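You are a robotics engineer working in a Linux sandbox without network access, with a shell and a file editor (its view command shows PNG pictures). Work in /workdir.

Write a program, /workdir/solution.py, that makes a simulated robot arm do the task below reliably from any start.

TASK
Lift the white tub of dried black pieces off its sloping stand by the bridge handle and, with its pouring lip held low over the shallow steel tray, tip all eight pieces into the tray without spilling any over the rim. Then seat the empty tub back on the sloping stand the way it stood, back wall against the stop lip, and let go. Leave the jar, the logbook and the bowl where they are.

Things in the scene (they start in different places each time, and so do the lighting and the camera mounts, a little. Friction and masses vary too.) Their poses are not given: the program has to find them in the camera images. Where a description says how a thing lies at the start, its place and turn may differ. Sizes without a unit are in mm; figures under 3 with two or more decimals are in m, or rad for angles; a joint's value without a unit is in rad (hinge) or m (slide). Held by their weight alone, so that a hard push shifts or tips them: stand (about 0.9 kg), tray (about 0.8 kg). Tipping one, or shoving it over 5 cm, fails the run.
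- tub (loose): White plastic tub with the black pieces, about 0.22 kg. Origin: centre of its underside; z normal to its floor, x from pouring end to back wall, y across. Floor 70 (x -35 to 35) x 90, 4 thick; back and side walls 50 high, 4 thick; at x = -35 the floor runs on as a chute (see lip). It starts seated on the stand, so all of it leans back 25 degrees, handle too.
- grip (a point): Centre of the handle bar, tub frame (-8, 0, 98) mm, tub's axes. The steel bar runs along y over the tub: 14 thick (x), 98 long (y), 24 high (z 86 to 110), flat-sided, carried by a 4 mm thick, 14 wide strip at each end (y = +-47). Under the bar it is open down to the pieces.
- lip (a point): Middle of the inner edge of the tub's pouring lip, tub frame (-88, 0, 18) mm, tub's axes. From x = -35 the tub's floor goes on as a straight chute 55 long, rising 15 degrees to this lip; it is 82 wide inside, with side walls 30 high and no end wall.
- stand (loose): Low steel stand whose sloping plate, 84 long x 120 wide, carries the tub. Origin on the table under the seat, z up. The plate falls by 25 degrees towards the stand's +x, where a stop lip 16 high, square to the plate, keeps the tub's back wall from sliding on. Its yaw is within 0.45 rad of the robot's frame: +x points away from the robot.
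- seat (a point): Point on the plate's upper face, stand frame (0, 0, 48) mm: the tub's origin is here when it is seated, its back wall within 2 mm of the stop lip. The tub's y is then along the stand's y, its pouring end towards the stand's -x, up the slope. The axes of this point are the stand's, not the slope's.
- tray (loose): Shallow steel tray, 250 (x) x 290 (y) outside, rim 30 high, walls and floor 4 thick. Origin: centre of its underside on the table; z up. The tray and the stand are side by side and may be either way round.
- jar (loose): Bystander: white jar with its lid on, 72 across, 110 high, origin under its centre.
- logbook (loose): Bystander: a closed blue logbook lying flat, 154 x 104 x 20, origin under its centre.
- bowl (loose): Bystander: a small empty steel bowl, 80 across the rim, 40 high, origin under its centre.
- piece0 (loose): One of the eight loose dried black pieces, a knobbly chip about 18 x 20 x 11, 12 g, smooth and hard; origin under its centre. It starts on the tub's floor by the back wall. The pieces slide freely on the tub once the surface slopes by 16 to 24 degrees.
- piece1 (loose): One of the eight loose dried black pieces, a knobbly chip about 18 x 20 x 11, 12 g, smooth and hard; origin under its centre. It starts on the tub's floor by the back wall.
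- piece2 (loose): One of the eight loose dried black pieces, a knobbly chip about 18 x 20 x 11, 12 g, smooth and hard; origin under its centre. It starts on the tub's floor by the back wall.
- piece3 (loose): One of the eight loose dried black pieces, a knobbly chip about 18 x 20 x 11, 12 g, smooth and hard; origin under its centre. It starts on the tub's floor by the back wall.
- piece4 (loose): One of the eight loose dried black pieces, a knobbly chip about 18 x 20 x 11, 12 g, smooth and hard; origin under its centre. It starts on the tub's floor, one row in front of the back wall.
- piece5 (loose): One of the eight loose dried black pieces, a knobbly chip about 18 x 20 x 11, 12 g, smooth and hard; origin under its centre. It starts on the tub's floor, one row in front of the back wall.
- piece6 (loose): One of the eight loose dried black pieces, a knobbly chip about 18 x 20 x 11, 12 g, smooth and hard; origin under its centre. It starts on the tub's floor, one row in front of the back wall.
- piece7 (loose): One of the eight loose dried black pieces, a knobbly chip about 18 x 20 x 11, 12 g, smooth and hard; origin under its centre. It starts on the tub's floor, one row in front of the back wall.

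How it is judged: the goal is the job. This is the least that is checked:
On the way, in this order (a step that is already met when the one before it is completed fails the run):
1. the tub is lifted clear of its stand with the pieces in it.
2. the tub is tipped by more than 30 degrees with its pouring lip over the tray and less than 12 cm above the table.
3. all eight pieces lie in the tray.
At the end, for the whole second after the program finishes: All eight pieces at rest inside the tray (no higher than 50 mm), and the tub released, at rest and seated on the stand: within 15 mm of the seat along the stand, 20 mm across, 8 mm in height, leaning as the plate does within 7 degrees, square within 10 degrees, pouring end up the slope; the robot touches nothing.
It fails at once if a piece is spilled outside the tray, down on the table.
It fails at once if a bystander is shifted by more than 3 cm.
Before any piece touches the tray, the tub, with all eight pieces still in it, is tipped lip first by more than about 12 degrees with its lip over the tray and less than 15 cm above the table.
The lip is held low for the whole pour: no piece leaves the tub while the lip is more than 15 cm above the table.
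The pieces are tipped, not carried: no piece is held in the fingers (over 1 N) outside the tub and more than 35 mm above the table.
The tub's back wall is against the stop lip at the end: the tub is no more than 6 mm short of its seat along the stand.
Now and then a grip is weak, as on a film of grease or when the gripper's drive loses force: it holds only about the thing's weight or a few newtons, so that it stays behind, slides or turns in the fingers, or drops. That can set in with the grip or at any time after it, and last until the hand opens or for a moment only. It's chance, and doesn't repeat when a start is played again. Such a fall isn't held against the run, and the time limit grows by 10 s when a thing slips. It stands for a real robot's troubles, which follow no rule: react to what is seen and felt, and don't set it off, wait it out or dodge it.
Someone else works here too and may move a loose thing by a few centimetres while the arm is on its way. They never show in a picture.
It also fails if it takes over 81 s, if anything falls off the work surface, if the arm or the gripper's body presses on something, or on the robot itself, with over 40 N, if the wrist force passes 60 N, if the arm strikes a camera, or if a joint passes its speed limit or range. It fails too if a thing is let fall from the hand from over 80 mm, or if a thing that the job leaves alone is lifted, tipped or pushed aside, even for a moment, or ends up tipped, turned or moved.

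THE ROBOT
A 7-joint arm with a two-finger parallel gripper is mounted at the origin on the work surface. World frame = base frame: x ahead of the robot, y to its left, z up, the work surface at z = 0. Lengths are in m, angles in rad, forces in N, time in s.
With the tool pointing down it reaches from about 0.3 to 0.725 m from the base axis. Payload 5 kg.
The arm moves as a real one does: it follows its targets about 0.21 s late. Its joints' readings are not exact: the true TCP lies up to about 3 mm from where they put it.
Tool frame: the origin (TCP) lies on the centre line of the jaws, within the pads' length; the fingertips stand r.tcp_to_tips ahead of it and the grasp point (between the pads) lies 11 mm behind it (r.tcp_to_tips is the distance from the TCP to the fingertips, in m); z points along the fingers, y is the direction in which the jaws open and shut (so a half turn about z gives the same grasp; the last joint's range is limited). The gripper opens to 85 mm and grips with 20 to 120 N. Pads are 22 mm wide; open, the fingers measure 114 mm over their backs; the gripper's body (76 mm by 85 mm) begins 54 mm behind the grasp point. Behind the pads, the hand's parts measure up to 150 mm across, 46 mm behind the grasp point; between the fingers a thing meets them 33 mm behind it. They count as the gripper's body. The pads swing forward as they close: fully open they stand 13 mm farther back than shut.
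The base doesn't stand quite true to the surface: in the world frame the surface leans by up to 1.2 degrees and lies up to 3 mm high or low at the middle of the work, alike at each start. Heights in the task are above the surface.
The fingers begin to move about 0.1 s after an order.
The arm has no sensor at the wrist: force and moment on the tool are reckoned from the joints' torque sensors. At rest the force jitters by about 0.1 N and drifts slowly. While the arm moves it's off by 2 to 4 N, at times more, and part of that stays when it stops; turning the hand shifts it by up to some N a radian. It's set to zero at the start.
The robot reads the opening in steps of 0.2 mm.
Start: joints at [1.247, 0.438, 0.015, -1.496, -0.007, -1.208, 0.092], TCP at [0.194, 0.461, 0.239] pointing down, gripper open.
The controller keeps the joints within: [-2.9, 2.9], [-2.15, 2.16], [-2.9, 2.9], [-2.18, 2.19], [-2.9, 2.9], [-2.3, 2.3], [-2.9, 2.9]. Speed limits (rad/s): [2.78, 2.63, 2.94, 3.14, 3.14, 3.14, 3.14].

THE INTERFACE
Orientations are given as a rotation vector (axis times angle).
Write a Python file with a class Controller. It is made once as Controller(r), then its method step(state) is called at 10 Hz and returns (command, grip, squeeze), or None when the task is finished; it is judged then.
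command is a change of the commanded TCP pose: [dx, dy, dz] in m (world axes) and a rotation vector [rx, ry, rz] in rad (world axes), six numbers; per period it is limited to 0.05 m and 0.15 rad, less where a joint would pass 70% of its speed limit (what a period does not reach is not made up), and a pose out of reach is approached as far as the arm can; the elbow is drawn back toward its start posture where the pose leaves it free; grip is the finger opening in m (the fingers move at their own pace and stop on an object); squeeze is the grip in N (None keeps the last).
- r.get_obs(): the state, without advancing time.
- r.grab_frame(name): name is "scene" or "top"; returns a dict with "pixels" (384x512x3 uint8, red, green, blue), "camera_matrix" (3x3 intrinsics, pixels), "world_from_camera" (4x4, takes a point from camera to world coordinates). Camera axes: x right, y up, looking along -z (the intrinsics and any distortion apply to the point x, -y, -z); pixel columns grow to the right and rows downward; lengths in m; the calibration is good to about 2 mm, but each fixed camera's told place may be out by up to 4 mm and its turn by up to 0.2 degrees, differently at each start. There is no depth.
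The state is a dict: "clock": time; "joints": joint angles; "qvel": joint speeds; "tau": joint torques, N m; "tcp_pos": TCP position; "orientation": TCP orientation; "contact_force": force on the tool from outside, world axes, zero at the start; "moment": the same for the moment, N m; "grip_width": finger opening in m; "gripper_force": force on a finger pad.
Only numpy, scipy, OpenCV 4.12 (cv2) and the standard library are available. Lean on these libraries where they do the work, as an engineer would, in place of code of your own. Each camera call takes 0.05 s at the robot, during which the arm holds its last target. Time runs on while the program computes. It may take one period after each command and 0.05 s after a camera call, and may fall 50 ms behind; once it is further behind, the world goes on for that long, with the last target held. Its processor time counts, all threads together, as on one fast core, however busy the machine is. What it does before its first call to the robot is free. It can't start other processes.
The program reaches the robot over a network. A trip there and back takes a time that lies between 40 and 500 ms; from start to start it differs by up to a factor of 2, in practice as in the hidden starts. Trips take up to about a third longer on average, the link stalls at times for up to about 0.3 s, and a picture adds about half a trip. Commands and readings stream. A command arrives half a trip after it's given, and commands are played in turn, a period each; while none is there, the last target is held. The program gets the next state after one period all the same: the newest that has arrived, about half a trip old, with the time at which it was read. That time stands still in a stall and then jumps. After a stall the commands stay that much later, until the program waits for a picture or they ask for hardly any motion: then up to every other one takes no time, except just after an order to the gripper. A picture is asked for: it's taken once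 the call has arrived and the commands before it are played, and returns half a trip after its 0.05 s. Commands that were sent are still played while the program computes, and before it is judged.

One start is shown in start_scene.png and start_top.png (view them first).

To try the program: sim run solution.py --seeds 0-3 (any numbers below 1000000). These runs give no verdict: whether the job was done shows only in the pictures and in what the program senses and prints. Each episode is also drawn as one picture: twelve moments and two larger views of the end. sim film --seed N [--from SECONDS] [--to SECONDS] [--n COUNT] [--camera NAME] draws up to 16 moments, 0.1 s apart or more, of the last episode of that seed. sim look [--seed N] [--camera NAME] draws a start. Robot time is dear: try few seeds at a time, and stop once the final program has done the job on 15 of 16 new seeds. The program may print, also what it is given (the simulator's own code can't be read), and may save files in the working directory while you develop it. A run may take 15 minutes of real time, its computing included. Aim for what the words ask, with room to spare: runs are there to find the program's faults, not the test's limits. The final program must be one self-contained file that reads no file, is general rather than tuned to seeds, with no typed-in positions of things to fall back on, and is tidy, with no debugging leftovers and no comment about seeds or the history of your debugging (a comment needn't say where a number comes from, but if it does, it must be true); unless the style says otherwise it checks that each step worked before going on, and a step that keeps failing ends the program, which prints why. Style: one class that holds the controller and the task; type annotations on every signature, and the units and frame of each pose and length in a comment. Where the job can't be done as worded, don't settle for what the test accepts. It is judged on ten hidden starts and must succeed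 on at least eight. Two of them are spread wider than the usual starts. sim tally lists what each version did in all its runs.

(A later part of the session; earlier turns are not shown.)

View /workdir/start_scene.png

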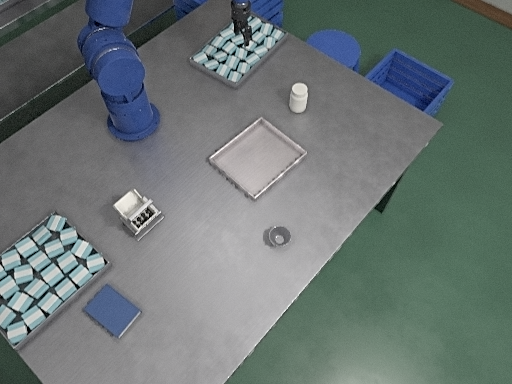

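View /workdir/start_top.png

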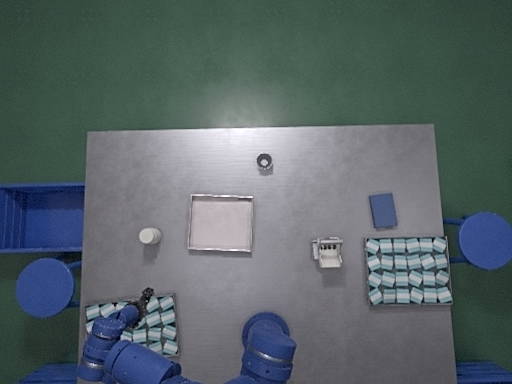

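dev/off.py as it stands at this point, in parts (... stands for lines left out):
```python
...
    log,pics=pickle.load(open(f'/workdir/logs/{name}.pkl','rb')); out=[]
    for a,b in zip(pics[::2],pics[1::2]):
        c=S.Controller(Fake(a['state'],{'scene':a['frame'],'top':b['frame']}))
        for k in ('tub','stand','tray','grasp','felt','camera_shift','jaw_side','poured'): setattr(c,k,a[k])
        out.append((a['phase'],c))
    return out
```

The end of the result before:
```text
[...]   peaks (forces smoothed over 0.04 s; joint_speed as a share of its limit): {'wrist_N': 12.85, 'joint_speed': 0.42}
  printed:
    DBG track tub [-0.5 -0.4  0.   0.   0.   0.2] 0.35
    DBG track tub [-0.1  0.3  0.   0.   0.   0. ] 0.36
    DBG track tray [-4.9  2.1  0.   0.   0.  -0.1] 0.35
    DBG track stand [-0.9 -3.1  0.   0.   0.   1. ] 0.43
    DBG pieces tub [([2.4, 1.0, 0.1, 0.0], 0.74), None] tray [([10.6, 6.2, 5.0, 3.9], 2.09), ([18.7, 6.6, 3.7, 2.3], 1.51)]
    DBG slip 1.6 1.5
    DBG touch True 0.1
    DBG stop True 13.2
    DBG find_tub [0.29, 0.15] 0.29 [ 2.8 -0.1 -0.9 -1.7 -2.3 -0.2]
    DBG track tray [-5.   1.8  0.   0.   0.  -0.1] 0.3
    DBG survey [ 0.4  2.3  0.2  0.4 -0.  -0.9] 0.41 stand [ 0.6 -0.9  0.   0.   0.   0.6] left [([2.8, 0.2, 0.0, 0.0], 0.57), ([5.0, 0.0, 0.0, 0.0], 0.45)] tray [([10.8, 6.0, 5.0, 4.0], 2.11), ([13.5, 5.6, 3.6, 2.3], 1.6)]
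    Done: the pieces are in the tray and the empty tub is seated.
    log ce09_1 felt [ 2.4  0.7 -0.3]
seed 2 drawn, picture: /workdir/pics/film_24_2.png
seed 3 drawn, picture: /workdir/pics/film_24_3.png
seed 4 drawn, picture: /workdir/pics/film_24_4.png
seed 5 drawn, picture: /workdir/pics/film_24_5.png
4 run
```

```bash
cd /workdir; python3 - <<'E'
import pickle,numpy as np,sys
sys.path.insert(0,'dev')
from off import *
for n in ('b20f_0','0512_0','655e_0','ce09_1'):
    log,p=pickle.load(open(f'logs/{n}.pkl','rb')); c=[c for ph,c in looks(n) if ph.endswith('_seat')][0]
    o=[]
    for s,T,g,ph,_ in log:
        if '_slide_home' in ph:
            c.state=s; x=(c._tcp()@[0,0,-.011,1]-c._on_plate(0)@[*S.BAR,1])[:3]
            o.append(f"{x@c.stand[:3,0]*1000:.0f}/{s['grip_width']*1000:.0f}:{s['gripper_force']:.2f}")
    print(n,' '.join(o),'\n')
E
```

View /workdir/pics/film_24_2.png

```text
b20f_0 -10/21:0.26 -8/22:0.25 -8/22:0.24 -7/22:0.25 -7/23:0.41 -6/25:0.03 -5/27:0.11 -4/29:0.67 -4/31:0.00 -3/33:0.00 -2/35:0.00 -1/35:0.00 -1/35:0.00 -0/35:0.00 -0/35:0.00 0/35:0.00 0/35:0.00 0/34:0.00 0/30:0.00 0/26:0.00 0/22:0.00 0/21:0.00 0/21:0.00 1/21:0.00 1/21:0.38 2/21:0.43 4/21:0.21 4/21:0.27 5/21:0.22 5/21:0.27 5/21:0.28 6/21:0.29 6/21:0.30 7/21:0.34 8/21:0.62 8/21:1.09 9/21:1.83 9/21:2.61 10/21:3.83 11/21:4.47 12/21:4.86 12/21:4.89 13/21:4.88 14/21:4.96 14/21:4.97 15/21:5.04 16/21:5.03 17/21:5.11 17/21:5.12 18/21:2.61 18/22:0.23 16/23:0.39 11/25:0.35 9/26:0.00 9/27:0.00 8/27:0.00 7/28:0.00 7/32:0.00 6/36:0.00 

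0512_0 -7/19:0.37 -6/19:0.37 -6/19:0.36 -6/20:0.36 -5/21:0.36 -5/23:0.14 -4/26:0.04 -3/28:0.00 -2/31:0.00 -2/32:0.00 -1/33:0.00 -1/33:0.00 -1/33:0.00 -1/33:0.00 -1/31:0.00 -1/28:0.00 0/23:0.00 0/19:0.00 0/18:0.00 0/18:0.00 0/18:0.00 1/18:1.02 2/18:0.89 3/18:0.99 5/18:0.44 5/18:0.27 5/18:0.32 5/18:0.31 6/18:0.31 6/18:0.30 7/18:0.34 8/18:0.40 8/18:1.02 9/18:2.15 10/18:3.49 10/18:4.68 11/18:4.64 12/18:4.48 13/18:4.49 13/18:4.58 14/18:4.63 15/18:4.66 15/18:4.67 16/18:4.70 17/18:4.74 17/18:4.76 18/18:4.81 19/18:4.85 20/18:4.90 20/18:4.96 21/18:4.99 22/18:5.06 22/18:5.14 23/18:5.20 24/18:2.72 24/19:0.20 23/20:0.43 19/22:0.34 17/23:0.12 16/24:0.00 14/24:0.00 13/26:0.00 13/29:0.00 13/34:0.00 13/40:0.00 

655e_0 -6/19:0.40 -6/19:0.38 -6/20:0.36 -5/21:0.54 -5/23:0.70 -4/24:0.13 -4/26:0.00 -3/30:0.00 -2/32:0.00 -1/32:0.00 -1/33:0.00 -1/33:0.00 -1/32:0.00 -1/30:0.00 -1/27:0.00 -0/22:0.00 -0/18:0.00 -0/18:0.28 -0/18:0.36 0/18:0.88 1/18:0.91 2/18:0.74 3/18:0.81 4/18:0.52 5/18:0.33 5/18:0.36 5/18:0.37 6/18:0.37 7/18:1.05 7/18:2.04 8/18:3.51 8/18:4.29 9/18:3.81 10/18:3.70 11/18:3.71 11/18:3.64 12/18:3.55 13/18:3.50 13/18:3.47 14/18:3.43 15/18:3.41 16/18:3.39 16/18:3.37 17/18:3.36 18/18:3.36 18/18:3.36 19/18:3.36 20/18:3.36 20/18:3.37 21/18:3.38 22/18:3.39 23/18:3.40 23/18:3.41 24/18:3.42 25/18:3.43 25/18:3.43 25/18:3.43 26/18:4.12 27/18:4.26 27/18:2.65 28/18:3.79 28/18:3.77 29/18:1.43 29/19:0.17 29/20:0.22 27/22:0.11 23/23:0.00 21/24:0.00 20/24:0.00 19/26:0.00 18/29:0.00 17/33:0.00 17/39:0.00 

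ce09_1 -10/24:0.33 -8/24:0.33 -7/24:0.34 -6/25:0.35 -6/26:0.36 -5/28:0.48 -4/31:0.00 -3/33:0.00 -2/35:0.00 -1/37:0.00 -1/37:0.00 -0/37:0.00 0/37:0.00 0/36:0.00 0/32:0.00 0/28:0.00 0/24:0.00 1/23:0.33 1/23:0.35 1/23:0.64 2/23:0.59 3/23:0.45 4/23:0.33 3/23:0.36 4/23:0.41 5/23:0.41 5/23:0.42 6/23:0.45 6/23:0.45 7/23:0.43 8/23:0.43 8/23:0.44 9/23:0.51 10/23:1.02 10/23:1.70 11/23:2.59 12/23:3.69 12/23:4.73 13/23:6.07 14/23:5.97 15/23:5.97 15/23:3.52 16/24:0.24 13/25:0.00 10/27:0.29 8/28:0.50 6/29:0.27 5/29:0.00 4/30:0.00 4/33:0.00 4/37:0.00 3/42:0.00
```

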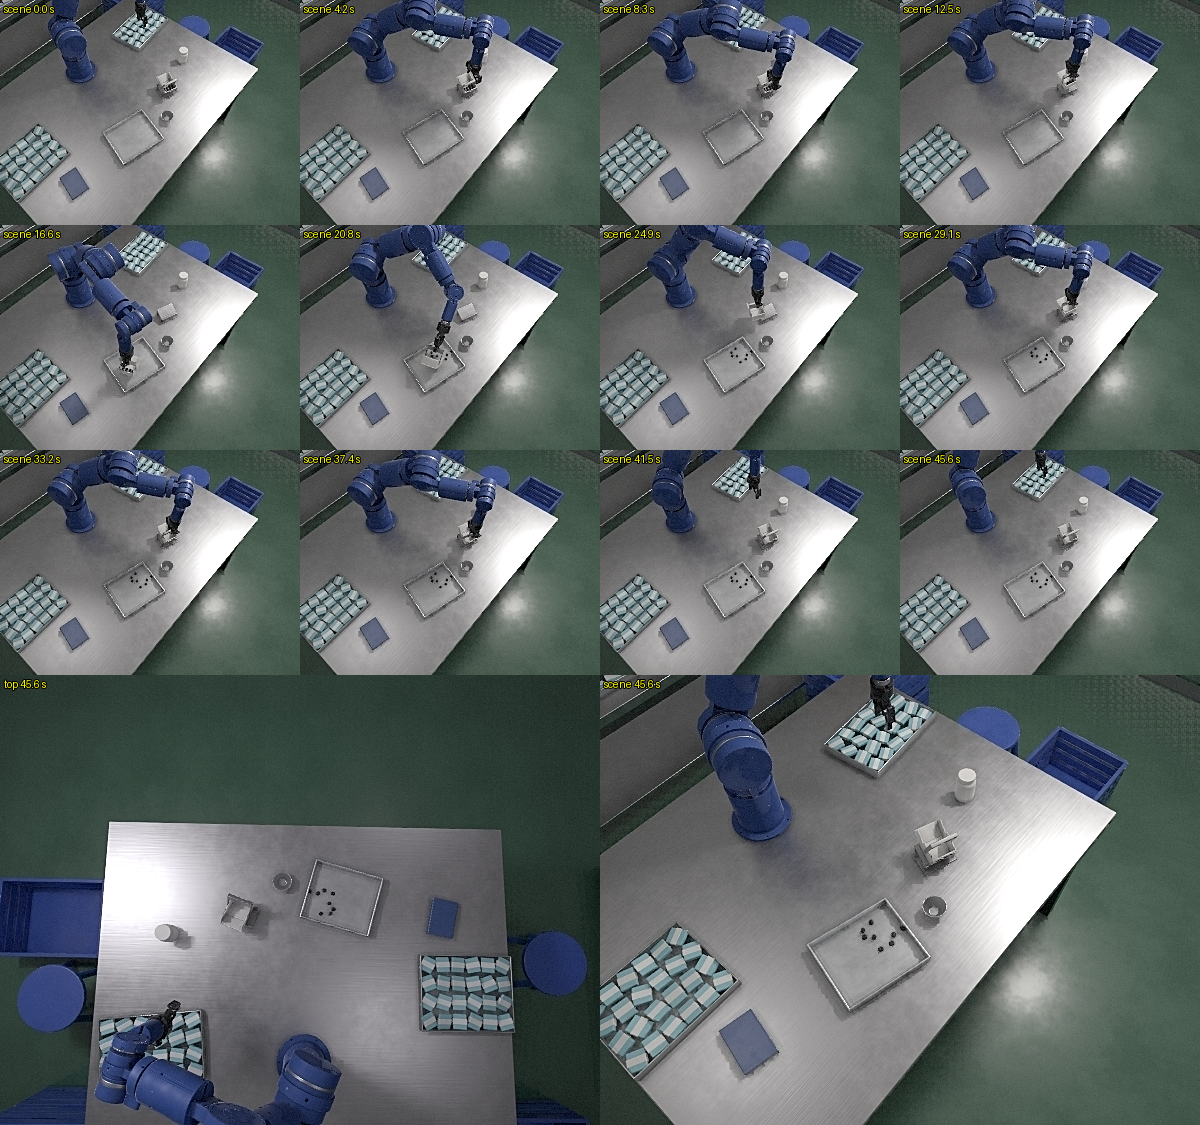

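```bash
cd /workdir; cp solution.py dev/old1.py; python3 - <<'E'
old=open('solution.py').read()
tail=old[old.index("    # ------------------------------------------------------------------ models"):]
head='''"""Pour the pieces from the tub into the tray, then seat the tub on its stand again.

The tub, the stand and the tray are found by fitting box models to the camera pictures.
The handle leans away from the robot, and at a far stand the wrist cannot get in line with
it. So the hand comes down more steeply, rocks the tub forward on its front edge between
loosely closed jaws until the bar is square to the pads, and only then clamps. Seating is
the reverse: front edge down, rock back, then slide until the stop lip is felt.

Conventions: lengths in m, angles in rad, forces in N, times in s, unless marked otherwise.
A pose is a 4x4 matrix that takes points from the named thing's frame to the world frame,
unless another frame is named. A model is an (n, 4, 4) stack of maps from the cube [-1, 1]^3
to the thing's frame, one for each box. An InterruptedError is a setback that the task
recovers from; a RuntimeError ends it.
"""
from collections.abc import Callable, Generator, Sequence
from itertools import product
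from typing import Any

import cv2
import numpy as np
from scipy.optimize import brentq
from scipy.spatial.transform import Rotation

Array = np.ndarray
View = dict[str, Array]               # one prepared camera picture, see Controller._view
Steps = Generator[None, None, None]   # part of the task; it yields once per control period

PERIOD = 0.1                          # s
ATTEMPTS = 4
TIME_LIMIT, SLIP_GRACE = 81.0, 10.0   # s; the limit grows by the second when the tub slips
SEAT_TIME, SURVEY_TIME = 22.0, 8.0    # s to pick and seat the tub; s to stand back and look

# The things. Points are in m in the tub's frame.
BAR = (-0.008, 0.0, 0.098)            # centre of the handle bar
LIP = (-0.088, 0.0, 0.018)            # middle of the pouring lip
FRONT_EDGE = (-0.035, 0.0, 0.0)       # middle of the edge that the tub rocks on
BAR_THICK, BAR_HIGH = 0.014, 0.024    # m along the tub's x and z
TRAY_FLOOR, PIECE_HEIGHT = 0.004, 0.011   # m

# The arm.
SHOULDER_HEIGHT, UPPER_ARM, FOREARM, WRIST_TO_TCP = 0.331, 0.420, 0.341, 0.351   # m
ELBOW_OFFSET = 0.017                  # m along the axes of joints 2 and 4, taken together
WRIST_OFFSET = -0.060                 # m along the axis of joint 6
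REACH = 0.738                         # m from shoulder to wrist with the elbow still bent
EASY_LOW = np.array([-2.6, -1.8, -1.0, -2.0, -1.9, -2.1, -2.6])   # rad; joint ranges well
EASY_HIGH = np.array([2.6, 1.8, 1.0, -0.55, 1.9, -0.4, 2.6])      # off limits and singularities
TURN_SPEED = 0.9                      # rad/s, peak
PAD_CENTRE = 0.011                    # m from the TCP back to the grasp point
OPEN, AJAR, LOOSE, SHUT = 0.085, 0.070, 0.017, 0.0   # m between the pads
SQUEEZE = 80.0                        # N

# Picking up. Heights of the pads are over the bar's centre, against the tool's z.
GRIP_LEAN = np.radians(19)            # most that the tub leans back when it is clamped
MOST_SKEW = np.radians(28)            # most that the hand's pitch is changed to gain reach
HOVER, DEEP, SHALLOW = 0.055, -0.007, 0.003   # m; pads' height on approach, astride, clamped
FEEL_OFFSET = 0.010                   # m along the tub's x, so that the front pad touches first
FEEL_STEP, FEEL_FORCE = 0.003, 0.04   # m of opening per period; N on a pad
ROCK_PLAY = 0.003                     # m of opening beyond what the bar takes
LIFT = 0.045                          # m, world z
CARRY_HEIGHT = 0.065                  # m, least world z of the tub's origin after the lift

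# Pouring.
POUR_TILT = np.radians(52)            # the chute then falls by 37 degrees
LIP_TILTS, LIP_HEIGHTS = np.radians([0, 30, 42]), (0.083, 0.054, 0.037)   # rad; m, world z
LIP_AHEAD, PARK_AHEAD = 0.005, 0.03   # m; lip past the tray's centre to pour; to put down

# Seating.
BESIDE_STAND = (-0.05, 0.0, 0.1)      # m, stand frame: tub's origin while the stand is in view
SHORT_OF_SEAT = 0.010                 # m up the slope where the tub is put down
TOUCH_DOUBT = 0.008                   # m, world z, either side of the expected touch
TOUCH_STEP, TOUCH_FORCE = 0.0004, 5.0   # m per period; N on the tool
SLIDE_PLAY = 0.0016                   # m of opening beyond what the bar takes
SLIDE_STEP, STOP_FORCE = 0.0006, 1.6  # m per period; N on a pad, less than shifts the stand
SLIDE_LENGTH, EASE_BACK = 0.018, 0.009   # m along the stand's x
SEATED = np.array([0.007, 0.015, 0.007, *np.radians([6, 6, 8])])   # m and rad, seat frame

# Vision.
WORK_AREA = ((0.27, -0.52, 0.0), (0.8, 0.52, 0.0))   # m, world: corners of the area searched
ANY_WAY = np.eye(6)                   # freedoms of a fit, as columns of shift and turn (world)
ON_TABLE = ANY_WAY[:, (0, 1, 5)]
CUBE = np.array([(*corner, 1.0) for corner in product((-1, 1), repeat=3)])
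SHADE_SCALE = 0.04                    # log brightness; larger misfits count as outliers
GOOD_FIT, SURE_FIT = 0.15, 0.26       # share of the picture's detail that a model explains
PIECE_DARKNESS = 0.8                  # log brightness below that of the floor a piece lies on
PIECE_AREA = 1.1e-4                   # m^2 of one piece that show as dark as that


class Controller:
    """Finds the things, plans, and plays the task one control period at a time."""

    def __init__(self, r: Any) -> None:
        self.robot = r
        self._build_models()
        self.state = r.get_obs()
        self.lookout = self._tcp()          # TCP pose that leaves both cameras a free view
        self.target = self._tcp()           # TCP pose wanted at the end of this period
        self.sent = self._tcp()             # TCP pose commanded so far
        self.opening = OPEN                 # m
        self.least_pad_force: float | None = None   # N; None unless the tub is clamped
        self.poured = False
        self.deadline = TIME_LIMIT          # s on the robot's clock
        self.camera_shift = {"scene": np.zeros(3), "top": np.zeros(3)}   # m, world
        self.tub = self.stand = self.tray = np.eye(4)   # poses at rest, as the cameras see them
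        self.felt = np.zeros(3)             # m, world: where things are felt, less where seen
        self.grasp = np.eye(4)              # TCP pose in the tub's frame
        self.job = self._job()

    def step(self, state: dict[str, Any]) -> tuple[Array, float, float] | None:
        """Return the TCP change (m and rad, world axes), the opening (m) and the squeeze (N)."""
        self.state = state
        try:
            next(self.job)
        except StopIteration:
            return None
        except (RuntimeError, InterruptedError) as reason:
            print(f"Giving up: {reason}.")
            return None
        change = self._difference(self.sent, self.target)
        self.sent = self.target
        return change, self.opening, SQUEEZE

    # ------------------------------------------------------------------ the task

    def _job(self) -> Steps:
        """Do the task; after a setback, put things right and go on from where they stand."""
        self._first_survey()
        for _ in range(ATTEMPTS):
            if self.state["clock"] > self.deadline - SEAT_TIME:
                raise RuntimeError("there is no time left for another attempt")
            try:
                yield from self._pick_up()
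                if not self.poured:
                    yield from self._pour()
                yield from self._seat()
            except InterruptedError as setback:
                self._note(setback)
                if (yield from self._rescue()):
                    continue
            yield from self._let_go()
            if self.state["clock"] > self.deadline - SURVEY_TIME:
                raise RuntimeError("there is no time left to check the result")
            yield from self._move(self.lookout, 0.45)
            yield from self._settle()
            if self._survey():
                self._note("done: the pieces are in the tray and the empty tub is seated")
                return
        raise RuntimeError(f"the job is not done after {ATTEMPTS} attempts")

    def _pick_up(self) -> Steps:
        """Straddle the bar, feel for it, rock the tub square to the jaws, clamp and lift."""
        yield from self._straddle()
        felt = yield from self._feel_for_bar()
        if not self.felt.any():
            self.felt = felt
        tub = self._pose(felt) @ self.tub
        rock = self._rock_angle(tub)
        yield from self._move(self._hand_at(tub, rock, DEEP), 0.04)
        yield from self._rock(tub, (0.0, rock), (DEEP, SHALLOW))
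        yield from self._settle()
        self.opening = SHUT
        self.grasp = self._astride(np.eye(4), 0.0, SHALLOW)
        yield from self._until(lambda: self.state["gripper_force"] > SQUEEZE / 2, 1.0)
        self.least_pad_force = SQUEEZE / 2
        rise = max(LIFT, CARRY_HEIGHT - tub[2, 3])
        yield from self._move(self._pose((0, 0, rise)) @ self.target, 0.08)
        yield from self._settle()

    def _straddle(self) -> Steps:
        """Bring the open jaws round the bar, looking again above it and on arrival."""
        for _ in range(3):
            self.opening = OPEN
            skew = self._rock_angle(self.tub)
            above = self._hand_at(self.tub, skew, HOVER)
            yield from self._move(above, 0.4)
            yield from self._settle()
            if self._follow_tub():
                continue
            self.opening = AJAR
            astride = self._hand_at(self.tub, skew, DEEP) @ self._pose((0, FEEL_OFFSET, 0))
            yield from self._move(astride, 0.09)
            yield from self._settle()
            if not self._follow_tub():
                return
            self.opening = OPEN
            yield from self._move(above, 0.1)
        raise InterruptedError("the tub does not stay where it was seen")

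    def _feel_for_bar(self) -> Generator[None, None, Array]:
        """Close until the front pad touches; return the bar's place less the seen (m, world)."""
        while self.state["gripper_force"] < FEEL_FORCE:
            if self.state["grip_width"] < LOOSE + 0.001:
                raise InterruptedError("the bar was not felt between the jaws")
            self.opening = max(self.opening - FEEL_STEP, LOOSE)
            yield from self._wait(PERIOD)
        tcp = self._tcp()
        span = self._bar_span(self.tub, tcp)
        self.opening = max(self.opening, span + 2 * ROCK_PLAY)
        middle = (tcp[:, 3] - self.tub @ [*BAR, 1]) @ tcp[:, 1]
        return (middle - (self.state["grip_width"] + FEEL_STEP / 2 - span) / 2) * tcp[:3, 1]

    def _rock(self, tub: Array, angles: tuple[float, float],
              heights: tuple[float, float]) -> Steps:
        """Rock a resting tub (its pose when flat) between two angles (rad) with the back pad.

        Meanwhile the pads go from one height (m) over the bar to another. They must slide up
        the bar: sliding down, they wedge the tub against the plate and drag the stand along.
        """
        def poses(k: float) -> tuple[Array, Array]:
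            angle, height = (np.interp(k, (0, 1), ends) for ends in (angles, heights))
            rocked = self._rocked(tub, angle)
            return rocked, self._hand_at(rocked, max(angles) - angle, height)

        yield from self._follow(lambda k: poses(k)[1], 0.8 + 2.5 * max(angles),
                                lambda k: self._bar_span(*poses(k)) + ROCK_PLAY)

    def _pour(self) -> Steps:
        """Carry the tub over the tray, tip it about its lip and bring it level again."""
        heading = self._pour_heading(self._yaw(self._held()))
        yield from self._move(self._pouring(heading, 0.0), 0.3)
        yield from self._settle()
        views = self._past(self._held(), self._look())
        self.tray = self._track(views, self.tray_model, self.tray, 0.012, "tray")
        heading = self._pour_heading(heading)
        yield from self._move(self._pouring(heading, 0.0), 0.1)
        yield from self._follow(lambda k: self._pouring(heading, k * POUR_TILT), 3.8)
        yield from self._wait(0.8)
        self.poured = True
        yield from self._follow(lambda k: self._pouring(heading, (1 - k) * POUR_TILT), 2.0)

    def _seat(self) -> Steps:
        """Carry the tub to the stand, see that it is empty and where the stand is, and seat it."""
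        beside = self._pose(self.felt) @ self.stand @ self._pose(BESIDE_STAND) @ self.grasp
        yield from self._move(beside, 0.3)
        yield from self._settle()
        views = self._look()
        past_tub = self._past(self._held(), views)
        self.stand = self._track(past_tub, self.stand_model, self.stand, 0.007, "stand")
        if self.poured and self._pieces_in_tub(self._held(), views):
            self._note("there still seem to be pieces in the tub")
            self.poured = False
        yield from self._put_on_stand(self._slip(views))
        yield from self._slide_home()

    def _put_on_stand(self, slip: float) -> Steps:
        """Put the front edge on the plate, uphill of the seat, and let the tub rock back flat.

        The tub may hang lower in the jaws than planned by slip (m).
        """
        uphill = self._on_plate(-SHORT_OF_SEAT)
        rock = self._rock_angle(uphill)
        rocked = self._rocked(uphill, rock)
        yield from self._put_down(rocked, slip)
        height = min((np.linalg.inv(rocked) @ self.target)[2, 3] + PAD_CENTRE - BAR[2], 0.01)
        yield from self._rock(uphill, (rock, 0.0), (height, height + 0.02 * rock))
        self.tub = self.stand @ self.seat

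    def _put_down(self, tub: Array, early: float) -> Steps:
        """Lower the tub to a pose until it touches, up to early (m) too soon; loosen the jaws."""
        goal, doubt = tub @ self.grasp, TOUCH_DOUBT + early
        height = np.clip(self.target[2, 3] - goal[2, 3], doubt, max(doubt, LIFT))
        yield from self._move(self._pose((0, 0, height)) @ goal, 0.15)
        yield from self._settle()
        idle = self.state

        def touches() -> bool:
            # The tool's force is noisy in motion; a true push also adds to the pads' force.
            push = self.state["contact_force"][2] - idle["contact_force"][2]
            on_pads = self.state["gripper_force"] > idle["gripper_force"] + 0.25
            return push > TOUCH_FORCE * (1 if on_pads else 2)

        down = np.array([0, 0, -TOUCH_STEP])
        if not (yield from self._creep(down, height + TOUCH_DOUBT, height - doubt, touches)):
            self._note("the tub was not felt to touch down; the grip may be slippery")
        self.least_pad_force = None
        self.opening = LOOSE
        self.target = self._tcp()

    def _slide_home(self) -> Steps:
        """Slide the tub to the stop lip, in jaws that are too close for it to tip over."""
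        seated = self._on_plate(0.0)
        start = self._hand_at(seated, self._rock_angle(seated), 0.0)
        span = self._bar_span(seated, start)
        yield from self._follow(lambda _: start, 0.8, lambda _: span + 2 * SHORT_OF_SEAT)
        yield from self._settle()
        yield from self._follow(lambda _: start, 0.6, lambda _: span + SLIDE_PLAY)
        outward = self.stand[:3, 0]   # level, so that the pads slide up the bar
        if not (yield from self._creep(SLIDE_STEP * outward, SLIDE_LENGTH, 0.0,
                                       lambda: self.state["gripper_force"] > STOP_FORCE)):
            self._note("the stop lip was not felt")
        end = self._pose(EASE_BACK * (np.array([0, 0, 0.5]) - outward)) @ self._tcp()
        yield from self._follow(lambda _: end, 0.7, lambda _: span + 0.008)
        yield from self._follow(lambda _: end, 0.6, lambda _: 0.05)

    def _rescue(self) -> Generator[None, None, bool]:
        """If the tub is still in the jaws, put it down close by; True if it awaits a new grip."""
        if self.least_pad_force is None:
            return False
        self.least_pad_force = 0.0
        held = self._held()
        to_stand, to_tray = (np.hypot(*(held - at)[:2, 3]) for at in (self.stand, self.tray))
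        try:
            if to_tray < to_stand:
                yield from self._park_in_tray(self._yaw(held))
            elif self.poured or to_stand > 0.04:
                yield from self._seat()
            else:
                yield from self._put_on_stand(0.0)
        except InterruptedError as setback:
            self._note(setback)
            return False
        if self.poured and self._on_stand():
            return False
        yield from self._let_go()
        return True

    def _park_in_tray(self, heading: float) -> Steps:
        """Stand the tub in the tray with its x at the yaw given (rad); pieces may lie under it."""
        yield from self._move(self._pouring(heading, 0.0), 0.2)
        tub = (self._pose(self.tray[:3, 3], (0, 0, heading))
               @ self._pose((-PARK_AHEAD - LIP[0], 0, TRAY_FLOOR)))
        yield from self._put_down(tub, PIECE_HEIGHT)
        self.tub = self._pose(-self.felt) @ tub

    def _let_go(self) -> Steps:
        """Open the hand, unless it is empty already, and draw it back clear of the handle."""
        self.least_pad_force = None
        if self.state["grip_width"] > BAR_THICK / 2:
            self.opening = OPEN
            yield from self._wait(0.4)
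        between_pads = self.target @ np.linalg.inv(self._astride(np.eye(4), 0.0, 0.0))
        yield from self._move(self._hand_at(between_pads, 0.0, HOVER), 0.12)

    def _note(self, event: object) -> None:
        """Print an event with the time."""
        print(f"{self.state['clock']:.1f} s: {event}.")

    # ------------------------------------------------------------------ looking and checking

    def _first_survey(self) -> None:
        """Search the whole work area for the loaded stand and the tray."""
        views = self._look()
        middle = self._pose(np.mean(WORK_AREA, axis=0))
        span = np.ptp(WORK_AREA, axis=0)[:2] / 2
        model, poses, best = self.loaded_stand_model, None, GOOD_FIT
        for rough in self._candidates(views, model, self._turned(middle, 0.6, 0.12), span, 8):
            # The cameras may disagree by a centimetre, so each is fitted on its own.
            found, qualities = zip(*(self._find([view], model, rough, 0.018, 0.08)
                                     for view in views))
            if np.mean(qualities) > best:
                poses, best = found, np.mean(qualities)
            if best > SURE_FIT:
                break
        if poses is None:
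            raise RuntimeError("the tub on its stand is not to be seen")
        self.stand = self._moved(poses[0], self._difference(*poses) / 2)
        self.tub = self.stand @ self.seat
        self.camera_shift = {name: self.stand[:3, 3] - pose[:3, 3]
                             for name, pose in zip(self.camera_shift, poses)}
        starts = self._candidates(views, self.tray_model, self._turned(middle, 1.6, 0.1), span, 5)
        self.tray, quality = self._best_fit(views, self.tray_model, starts, ON_TABLE)
        if quality < GOOD_FIT:
            raise RuntimeError("the tray is not to be seen")

    def _survey(self) -> bool:
        """Find everything again and say whether the job is done."""
        views = self._look()
        self.tub = self._find_tub(views)
        past_tub = self._past(self.tub, views)
        self.tray = self._track(past_tub, self.tray_model, self.tray, 0.012, "tray")
        if not self._seated():
            self.stand = self._track(past_tub, self.stand_model, self.stand, 0.004, "stand")
        self.poured = not self._pieces_in_tub(self.tub, views)
        if not (self.poured and self._seated()):
            self._note("the tub is not seated" if self.poured else "the tub is not empty")
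            return False
        if self._count_pieces(past_tub, self.tray @ self.tray_model, 1) < 4:
            raise RuntimeError("the tub is seated and empty, but few pieces show in the tray")
        return True

    def _seated(self) -> bool:
        """Whether the tub was last seen on its seat."""
        off = self._difference(np.eye(4), np.linalg.inv(self.stand @ self.seat) @ self.tub)
        return bool(np.all(np.abs(off) < SEATED))

    def _on_stand(self) -> bool:
        """Whether the tub was last seen anywhere on its stand."""
        return np.linalg.norm(self._difference(self.stand @ self.seat, self.tub)[:3]) < 0.03

    def _watch_grip(self) -> None:
        """Raise a setback if the tub should be firmly clamped but is not."""
        if self.least_pad_force is None:
            return
        if self.state["grip_width"] < BAR_THICK / 2:
            self.tub = self._held()
            self.least_pad_force = None
            self.deadline = TIME_LIMIT + SLIP_GRACE
            raise InterruptedError("the tub has slipped out of the jaws")
        if self.state["gripper_force"] < self.least_pad_force:
            raise InterruptedError("the grip has gone weak")

    def _follow_tub(self) -> bool:
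        """Look for the resting tub, with its stand if it is on it; True if it has moved."""
        on_stand = self._on_stand()
        base = self.stand if on_stand else self.tub
        model = np.linalg.inv(base) @ self.tub @ self._tub_as_filled()
        if on_stand:
            model = np.concatenate([model, self.stand_model])
        found = self._track(self._look(), model, base, 0.007, "tub")
        if found is base:
            return False
        self.tub = found @ np.linalg.inv(base) @ self.tub
        if on_stand:
            self.stand = found
        return True

    def _track(self, views: Sequence[View], model: Array, pose: Array, slack: float,
               name: str) -> Array:
        """A thing's pose: the old one, unless it is clearly seen more than slack (m) from it."""
        found, quality = self._find(views, model, pose, 0.06, 0.3)
        change = self._difference(pose, found)
        distance = np.linalg.norm(change[:3])
        if quality < GOOD_FIT:
            self._note(f"the {name} is hard to make out; going by where it was last seen")
        elif distance > slack or abs(change[5]) > 0.08:
            self._note(f"the {name} has moved by {1000 * distance:.0f} mm")
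            return found
        return pose

    def _find_tub(self, views: Sequence[View]) -> Array:
        """Pose of the tub: on the plate, or upright or leaning near where it left the hand."""
        model, seated, span = self._tub_as_filled(), self.stand @ self.seat, (0.13, 0.13)
        upright = self._pose((*self.tub[:2, 3], TRAY_FLOOR / 2), (0, 0, self._yaw(self.tub)))
        starts = self._candidates(views, model, self._turned(upright, 0.9, 0.15), span, 5)
        pose, quality = max(self._find(views, model, seated, 0.05, 0.2),
                            self._best_fit(views, model, starts, ON_TABLE), key=lambda fit: fit[1])
        leaning = [turned @ self._pose((0, 0, 0.015), tilt)
                   for turned in self._turned(upright, 0.6, 0.2)
                   for tilt in ((0.3, 0, 0), (-0.3, 0, 0), (0, 0.35, 0), (0, -0.28, 0))]
        perched = self._rocked(seated, np.radians(13))   # its back on top of the stop lip
        starts = [pose, perched, *self._candidates(views, model, leaning, span, 5)]
        free_pose, free_quality = self._best_fit(views, model, starts, ANY_WAY)
        if free_quality > 1.25 * quality:
            pose, quality = free_pose, free_quality
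        if quality < GOOD_FIT or pose[2, 2] < np.cos(np.radians(40)):
            raise RuntimeError("the tub is not seen standing upright, so it cannot be picked up")
        return pose

    def _slip(self, views: Sequence[View]) -> float:
        """How far (m) the tub seems to have slid out of the jaws. A swing goes into the grasp."""
        _, jaws, down = self._tcp()[:3, :3].T
        at_bar = self._held() @ self._pose(BAR)
        model = self._pose(np.negative(BAR)) @ self._tub_as_filled()
        axes = np.array([[*down, 0, 0, 0], [0, 0, 0, *jaws]]).T
        starts = [self._moved(at_bar, axes @ guess)
                  for guess in ((0, 0), (0.01, 0), (0.02, 0), (0.01, 0.15), (0.01, -0.15))]
        seen, quality = self._best_fit(views, model, starts, axes)
        slide, swing = self._difference(at_bar, seen) @ axes
        if quality > SURE_FIT and abs(swing) > np.radians(8):
            self._note("the tub has swung in the jaws")
            swung = self._moved(at_bar, axes @ (0, swing))
            self.grasp = self._pose(BAR) @ np.linalg.inv(swung) @ self._held() @ self.grasp
        return np.clip(slide, 0, BAR_HIGH)

    def _pieces_in_tub(self, tub: Array, views: Sequence[View]) -> bool:
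        """Whether anything black shows on the floor or the chute of the tub at this pose."""
        return self._count_pieces(views, tub @ self.tub_model, 2) > 0.6

    def _count_pieces(self, views: Sequence[View], boxes: Array, floors: int) -> float:
        """Roughly how many pieces lie on top of the first few boxes (world), by dark area."""
        area = 0.0   # m^2, in the view that shows most
        for view in views:
            window = self._window(view, boxes, 2)
            faces, depth = self._render(view, boxes, window, 1)
            floor = np.isin(faces, 3 * np.arange(1, floors + 1)) * view["free"][window]
            floor = cv2.erode(floor, np.ones((3, 3))) > 0
            if floor.sum() > 30:
                grey = view["log"][window].mean(axis=2)
                dark = floor & (grey < np.percentile(grey[floor], 60) - PIECE_DARKNESS)
                area = max(area, np.sum((depth[dark] / view["focal"]) ** 2))
        return area / PIECE_AREA

    # ------------------------------------------------------------------ planning

    def _held(self) -> Array:
        """Pose of the tub in the hand, as the cameras should see it."""
        return self._pose(-self.felt) @ self._tcp() @ np.linalg.inv(self.grasp)

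    def _on_plate(self, downhill: float) -> Array:
        """Pose, as the arm would feel it, of the tub flat on the plate downhill (m) of its seat."""
        return self._pose(self.felt) @ self.stand @ self.seat @ self._pose((downhill, 0, 0))

    def _rocked(self, tub: Array, angle: float) -> Array:
        """The tub's pose after tipping it lip first by an angle (rad) on its front edge."""
        return tub @ self._pose(FRONT_EDGE, (0, -angle, 0)) @ self._pose(np.negative(FRONT_EDGE))

    def _astride(self, tub: Array, skew: float, height: float) -> Array:
        """TCP pose with the pads a height (m) over the bar, pitched toward the lip by skew (rad).

        The tool's y points toward the tub's back wall.
        """
        jaws = np.array([[0, 1, 0, 0], [1, 0, 0, 0], [0, 0, -1, height - PAD_CENTRE], [0, 0, 0, 1]])
        return tub @ self._pose(BAR, (0, -skew, 0)) @ jaws

    def _hand_at(self, tub: Array, skew: float, height: float) -> Array:
        """As _astride, but with as much more skew as brings the TCP pose within reach."""
        skew = self._in_reach(lambda more: self._astride(tub, more, height), skew)
        return self._astride(tub, skew, height)

    def _rock_angle(self, tub: Array) -> float:
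        """How far (rad) to rock a resting tub so that it can be clamped and lifted within reach."""
        def lifted(rock: float) -> Array:
            return self._pose((0, 0, LIFT)) @ self._astride(self._rocked(tub, rock), 0.0, 0.0)

        return self._in_reach(lifted, max(np.arcsin(-tub[2, 0]) - GRIP_LEAN, 0.0))

    @staticmethod
    def _in_reach(tcp_at: Callable[[float], Array], least: float) -> float:
        """The smallest angle (rad), from least on, at which the TCP pose is within reach."""
        def excess(angle: float) -> float:
            wrist = tcp_at(angle) @ [0, 0, -WRIST_TO_TCP, 1]
            return np.linalg.norm(wrist[:3] - [0, 0, SHOULDER_HEIGHT]) - REACH

        if excess(least) <= 0:
            return least
        if excess(least + MOST_SKEW) > 0:
            raise RuntimeError("the tub or its stand is out of reach")
        return brentq(excess, least, least + MOST_SKEW, xtol=1e-4)

    @staticmethod
    def _bar_span(tub: Array, tcp: Array) -> float:
        """Room (m) that the bar takes between the pads, for these poses of tub and TCP."""
        return np.abs(tcp[:3, 1] @ tub[:3, :3]) @ [BAR_THICK, 0, BAR_HIGH]

    def _pouring(self, heading: float, tilt: float) -> Array:
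        """TCP pose with the lip over the tray, the tub at a yaw and a forward tilt (rad)."""
        height = np.interp(tilt, LIP_TILTS, LIP_HEIGHTS)
        lip = (self._pose(self.tray[:3, 3], (0, 0, heading))
               @ self._pose((-LIP_AHEAD, 0, height), (0, -tilt, 0)))
        return lip @ self._pose(np.negative(LIP)) @ self.grasp

    def _pour_heading(self, wanted: float) -> float:
        """The tub's yaw (rad) nearest to the wanted one at which the arm can pour at ease."""
        def cost(heading: float) -> float:
            joints = np.array([self._joints(self._pouring(heading, tilt))
                               for tilt in np.linspace(0, POUR_TILT, 5)])
            strain = np.maximum(np.maximum(EASY_LOW - joints, joints - EASY_HIGH), 0).max(axis=0)
            return 20 * strain.sum() + abs(heading - wanted)

        return min(wanted + np.arange(-22, 23) * 0.12, key=cost)

    @staticmethod
    def _joints(tcp: Array) -> Array:
        """Joint angles (rad) for a TCP pose, with joint 3 at zero and the wrist bent down."""
        tool = tcp[:3, :3] @ np.diag([-1, -1, 1])
        wrist = tcp[:3, 3] - WRIST_TO_TCP * tool[:, 2] - [0, 0, SHOULDER_HEIGHT]   # m, from the shoulder
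        x, y, z = wrist
        for _ in range(4):   # the wrist's offset turns with joint 5, which depends on the rest
            base = np.arctan2(y, x) - np.arcsin(ELBOW_OFFSET / np.hypot(x, y))
            out = x * np.cos(base) + y * np.sin(base)
            elbow = np.arccos(np.clip((out ** 2 + z ** 2 - UPPER_ARM ** 2 - FOREARM ** 2)
                                      / (2 * UPPER_ARM * FOREARM), -1, 1))
            shoulder = np.arctan2(out, z) - np.arctan2(FOREARM * np.sin(elbow),
                                                       UPPER_ARM + FOREARM * np.cos(elbow))
            forearm = Rotation.from_euler("ZY", (base, shoulder + elbow)).as_matrix()
            hand = forearm.T @ tool
            roll = np.arctan2(hand[1, 2], hand[0, 2])
            x, y, z = wrist - WRIST_OFFSET * forearm @ [-np.sin(roll), np.cos(roll), 0]
        bend, spin = np.arccos(np.clip(hand[2, 2], -1, 1)), np.arctan2(hand[2, 1], -hand[2, 0])
        return np.array([base, shoulder, 0, -elbow, roll, -bend, spin])

    # ------------------------------------------------------------------ motion

    def _wait(self, seconds: float) -> Steps:
        """Let control periods pass, watching the grip."""
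        for _ in range(round(seconds / PERIOD)):
            yield
            self._watch_grip()

    def _until(self, condition: Callable[[], bool], seconds: float) -> Steps:
        """Hold still until the condition is met, for at most the time given."""
        for _ in range(round(seconds / PERIOD)):
            if condition():
                return
            yield from self._wait(PERIOD)

    def _follow(self, path: Callable[[float], Array], seconds: float,
                opening: Callable[[float], float] | None = None) -> Steps:
        """Merge into the TCP poses path(0..1) and, if given, the openings (m) opening(0..1)."""
        offset = self._difference(path(0.0), self.target)
        wider = self.opening - opening(0.0) if opening else 0.0
        count = max(round(seconds / PERIOD), 1)
        for k in (1 - np.cos(np.pi * np.arange(1, count + 1) / count)) / 2:
            self.target = self._moved(path(k), (1 - k) * offset)
            if opening:
                self.opening = opening(k) + (1 - k) * wider
            yield from self._wait(PERIOD)

    def _move(self, goal: Array, speed: float) -> Steps:
        """Move the TCP in a straight line to the goal pose at a peak speed (m/s)."""
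        change = self._difference(self.target, goal)
        seconds = max(np.linalg.norm(change[:3]) / speed, np.linalg.norm(change[3:]) / TURN_SPEED)
        if seconds > 1e-4:
            yield from self._follow(lambda _: goal, max(np.pi / 2 * seconds, 0.4))

    def _creep(self, step: Array, distance: float, free: float,
               arrived: Callable[[], bool]) -> Generator[None, None, bool]:
        """Move by step (m, world) a period until arrived, for at most distance (m); say if it did.

        The first part of the way, free (m), is taken faster.
        """
        length, gone = np.linalg.norm(step), 0.0
        while gone < distance:
            clock = self.state["clock"]
            yield from self._wait(PERIOD)
            if arrived():
                return True
            if self.state["clock"] > clock:   # no going on blind while the link stalls
                stride = np.clip(0.2 * (free - gone), length, 0.005)
                self.target = self._pose(step * stride / length) @ self.target
                gone += stride
        yield from self._until(arrived, 0.5)
        return arrived()

    def _settle(self) -> Steps:
        """Wait until the arm is at its target, making up for commands that were cut short."""
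        def within(tolerance: float) -> bool:
            miss = self._difference(self._tcp(), self.target) * [1, 1, 1, 0.2, 0.2, 0.2]   # m
            return np.linalg.norm(miss) < tolerance

        for _ in range(2):
            yield from self._until(lambda: within(0.002), 0.7)
            yield from self._until(lambda: within(0.005), 0.7)
            if within(0.005):
                return
            goal = self.target
            if np.linalg.norm(self.state["contact_force"]) > 15:
                self.target = self._tcp()
                raise InterruptedError("something is in the arm's way")
            self.sent = self.target = self._tcp()
            yield from self._move(goal, 0.05)
        raise InterruptedError("the arm does not get to its target")

'''
def rep(a,b):
    global tail
    assert a in tail,a
    tail=tail.replace(a,b)
rep("(0, SLOPE, 0))","(0, np.radians(25), 0))")
rep('''    def _past_tub(self, views: Sequence[View]) -> list[View]:
        """The views with the tub in the hand left out."""
        return [self._hide(view, self._held() @ self.tub_model) for view in views]''','''    def _past(self, tub: Array, views: Sequence[View]) -> list[View]:
        """The views with the tub at this pose left out."""
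        return [self._hide(view, tub @ self.tub_model) for view in views]''')
rep('''        view = {"projection": projection, "eye": camera[:3, 3], "log": np.log(pixels + 20),
                "free": 1 - cv2.dilate(arm, np.ones((3, 3)))}''','''        view = {"projection": projection, "eye": camera[:3, 3], "log": np.log(pixels + 20),
                "focal": frame["camera_matrix"][0, 0], "free": 1 - cv2.dilate(arm, np.ones((3, 3)))}''')
rep("    def _hand_model(",'''    def _tub_as_filled(self) -> Array:
        """The tub's model, with the pieces in it until they are poured."""
        return self.tub_model if self.poured else self.full_tub_model

    def _hand_model(''')
open('solution.py','w').write(head+tail)
E
python3 - <<'E'
s=open('/workdir/dev/wrap.py').read().replace("'jaw_side',","")
s+='''
    def dbg(s,*a): print('   .',round(s.state['clock'],1),*a)
    def _track(s,views,model,pose,slack,name):
        s._fits=[]; o=super()._track(views,model,pose,slack,name); f,q=s._fits[-1]
        s.tr=getattr(s,'tr',[])+[f"{name}{(s._difference(pose,f)[[0,1,5]]*[1000,1000,57]).round(0).astype(int).tolist()}q{q:.2f}"]; return o
    def _best_fit(s,*a):
        o=super()._best_fit(*a); s._fits=getattr(s,'_fits',[])+[o]; return o
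    def _find_tub(s,views):
        s._fits=[]
        try: p=super()._find_tub(views)
        finally: s.dbg(' '.join(getattr(s,'tr',[])),'| find_tub',[round(float(q),2) for _,q in s._fits]); s.tr=[]
        s.dbg('off seat',(s._difference(np.eye(4),np.linalg.inv(s.stand@s.seat)@p)*[1000,1000,1000,57,57,57]).round(1),'z',round(p[2,3],3),'tilt',round(np.degrees(np.arccos(min(1,p[2,2])))))
        return p
    def _count_pieces(s,v,b,f):
        n=super()._count_pieces(v,b,f); s.cnt=getattr(s,'cnt',[])+[round(float(n),1)]
        if f==1: s.dbg('counts',s.cnt)
        return n
    def _slip(s,v):
        o=super()._slip(v); s.tr.append(f'slip{o*1000:.0f}'); return o
    def _put_down(s,tub,early):
        yield from super()._put_down(tub,early); s.tr.append(f'touch{(s.state["tcp_pos"][2]-(tub@s.grasp)[2,3])*1000:.1f}')
    def _pick_up(s):
        yield from super()._pick_up(); s.tr.append(f'lean{np.degrees(np.arcsin(-s._held()[2,0])):.0f}')
'''
open('/workdir/dev/wrap.py','w').write(s)
E
sed -i "s/'jaw_side',//" dev/off.py
cd dev; cat > t9.py <<'E'
from off import *
for i in range(12):
    c=ctl(i); c._first_survey(); V=c._look()
    print(i,[round(c._count_pieces([v],c.tub@c.tub_model,2),1) for v in V],round(c._count_pieces(V,c.tray@c.tray_model,1),1), c._seated())
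E
python3 t9.py; cd ..; sim run dev/wrap.py --seeds 6-9
```

```text
0 [0.0, np.float64(4.6)] 0.0 True
1 [np.float64(0.2), np.float64(4.4)] 0.0 True
2 [np.float64(8.4), np.float64(8.4)] 0.3 True
3 [np.float64(8.5), np.float64(5.7)] 0.0 True
4 [np.float64(5.9), np.float64(5.0)] 0.0 True
5 [np.float64(0.8), np.float64(9.5)] 0.0 True
6 [np.float64(3.7), np.float64(2.6)] 0.1 True
7 [np.float64(2.9), np.float64(3.9)] 0.0 True
8 [np.float64(1.0), np.float64(6.6)] 0.1 True
9 [np.float64(1.9), np.float64(7.0)] 0.6 True
10 [0.0, np.float64(3.9)] 0.0 True
11 [np.float64(8.2), np.float64(6.6)] 0.0 True
seed 6: ran (45.14 s, 3.92 s of it while the program computed)
  peaks (forces smoothed over 0.04 s; joint_speed as a share of its limit): {'wrist_N': 12.0, 'joint_speed': 0.36}
  printed:
       . 42.3 tub[0, 1, 1]q0.34 tub[1, 1, 1]q0.32 lean7 tray[1, -3, 0]q0.30 stand[-4, 5, 1]q0.18 slip3 touch0.4 | find_tub [0.32, 0.18, 0.29]
       . 42.3 off seat [-2.6  3.3 -1.2 -0.6  0.   1.3] z 0.048 tilt 25
       . 42.3 counts [0.0, 0.0, 11.8]
    42.3 s: done: the pieces are in the tray and the empty tub is seated.
    log d086_0 felt [-0.6  0.1  0.1]
seed 7: ran (45.13 s, 4.05 s of it while the program computed)
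  peaks (forces smoothed over 0.04 s; joint_speed as a share of its limit): {'wrist_N': 11.55, 'joint_speed': 0.42}
  printed:
    26.0 s: there still seem to be pieces in the tub.
       . 42.3 tub[0, -1, 1]q0.38 tub[0, -1, 1]q0.31 lean14 tray[1, -3, 0]q0.40 stand[-2, -6, 0]q0.48 slip2 touch0.6 | find_tub [0.5, 0.2, 0.5]
       . 42.3 off seat [ 0.4  1.3  0.2 -0.   0.   0. ] z 0.048 tilt 25
       . 42.3 counts [0.9, 0.0, 8.1]
    42.3 s: done: the pieces are in the tray and the empty tub is seated.
    log be92_0 felt [ 1.1 -0.2 -0.3]
seed 8: ran (46.4 s, 3.98 s of it while the program computed)
  peaks (forces smoothed over 0.04 s; joint_speed as a share of its limit): {'wrist_N': 8.32, 'joint_speed': 0.5}; upsets: ['tray was moved 16 mm at 14.4 s']
  printed:
    15.6 s: the tray has moved by 21 mm.
    27.3 s: the stand has moved by 10 mm.
       . 43.5 tub[0, 0, 0]q0.52 tub[0, 0, 0]q0.54 lean15 tray[16, 13, 0]q0.34 stand[-6, 9, -2]q0.21 slip4 touch1.6 | find_tub [0.56, 0.24, 0.56]
       . 43.5 off seat [ 2.8  2.5  1.3 -0.8  0.   1.8] z 0.048 tilt 25
       . 43.5 counts [0.0, 0.0, 8.5]
    43.5 s: done: the pieces are in the tray and the empty tub is seated.
    log b284_0 felt [-3.9 -1.   1. ]
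seed 9: ran (44.9 s, 3.9 s of it while the program computed)
  peaks (forces smoothed over 0.04 s; joint_speed as a share of its limit): {'wrist_N': 12.01, 'joint_speed': 0.46}; upsets: ['tray was moved 22 mm at 14.5 s']
  printed:
    15.1 s: the tray has moved by 20 mm.
       . 42.0 tub[0, 0, 0]q0.41 tub[1, 1, 1]q0.37 lean14 tray[-16, -12, 0]q0.47 stand[-2, -1, 1]q0.34 slip0 touch0.2 | find_tub [0.3, 0.15, 0.28]
       . 42.0 off seat [-0.2  0.4 -0.1 -0.  -0.   0.1] z 0.048 tilt 25
       . 42.0 counts [0.0, 0.0, 13.1]
    42.0 s: done: the pieces are in the tray and the empty tub is seated.
    log 7c2b_0 felt [-1.5 -0.4  0.4]
seed 6 drawn, picture: /workdir/pics/film_28_6.png
seed 7 drawn, picture: /workdir/pics/film_28_7.png
seed 8 drawn, picture: /workdir/pics/film_28_8.png
seed 9 drawn, picture: /workdir/pics/film_28_9.png
4 run
```

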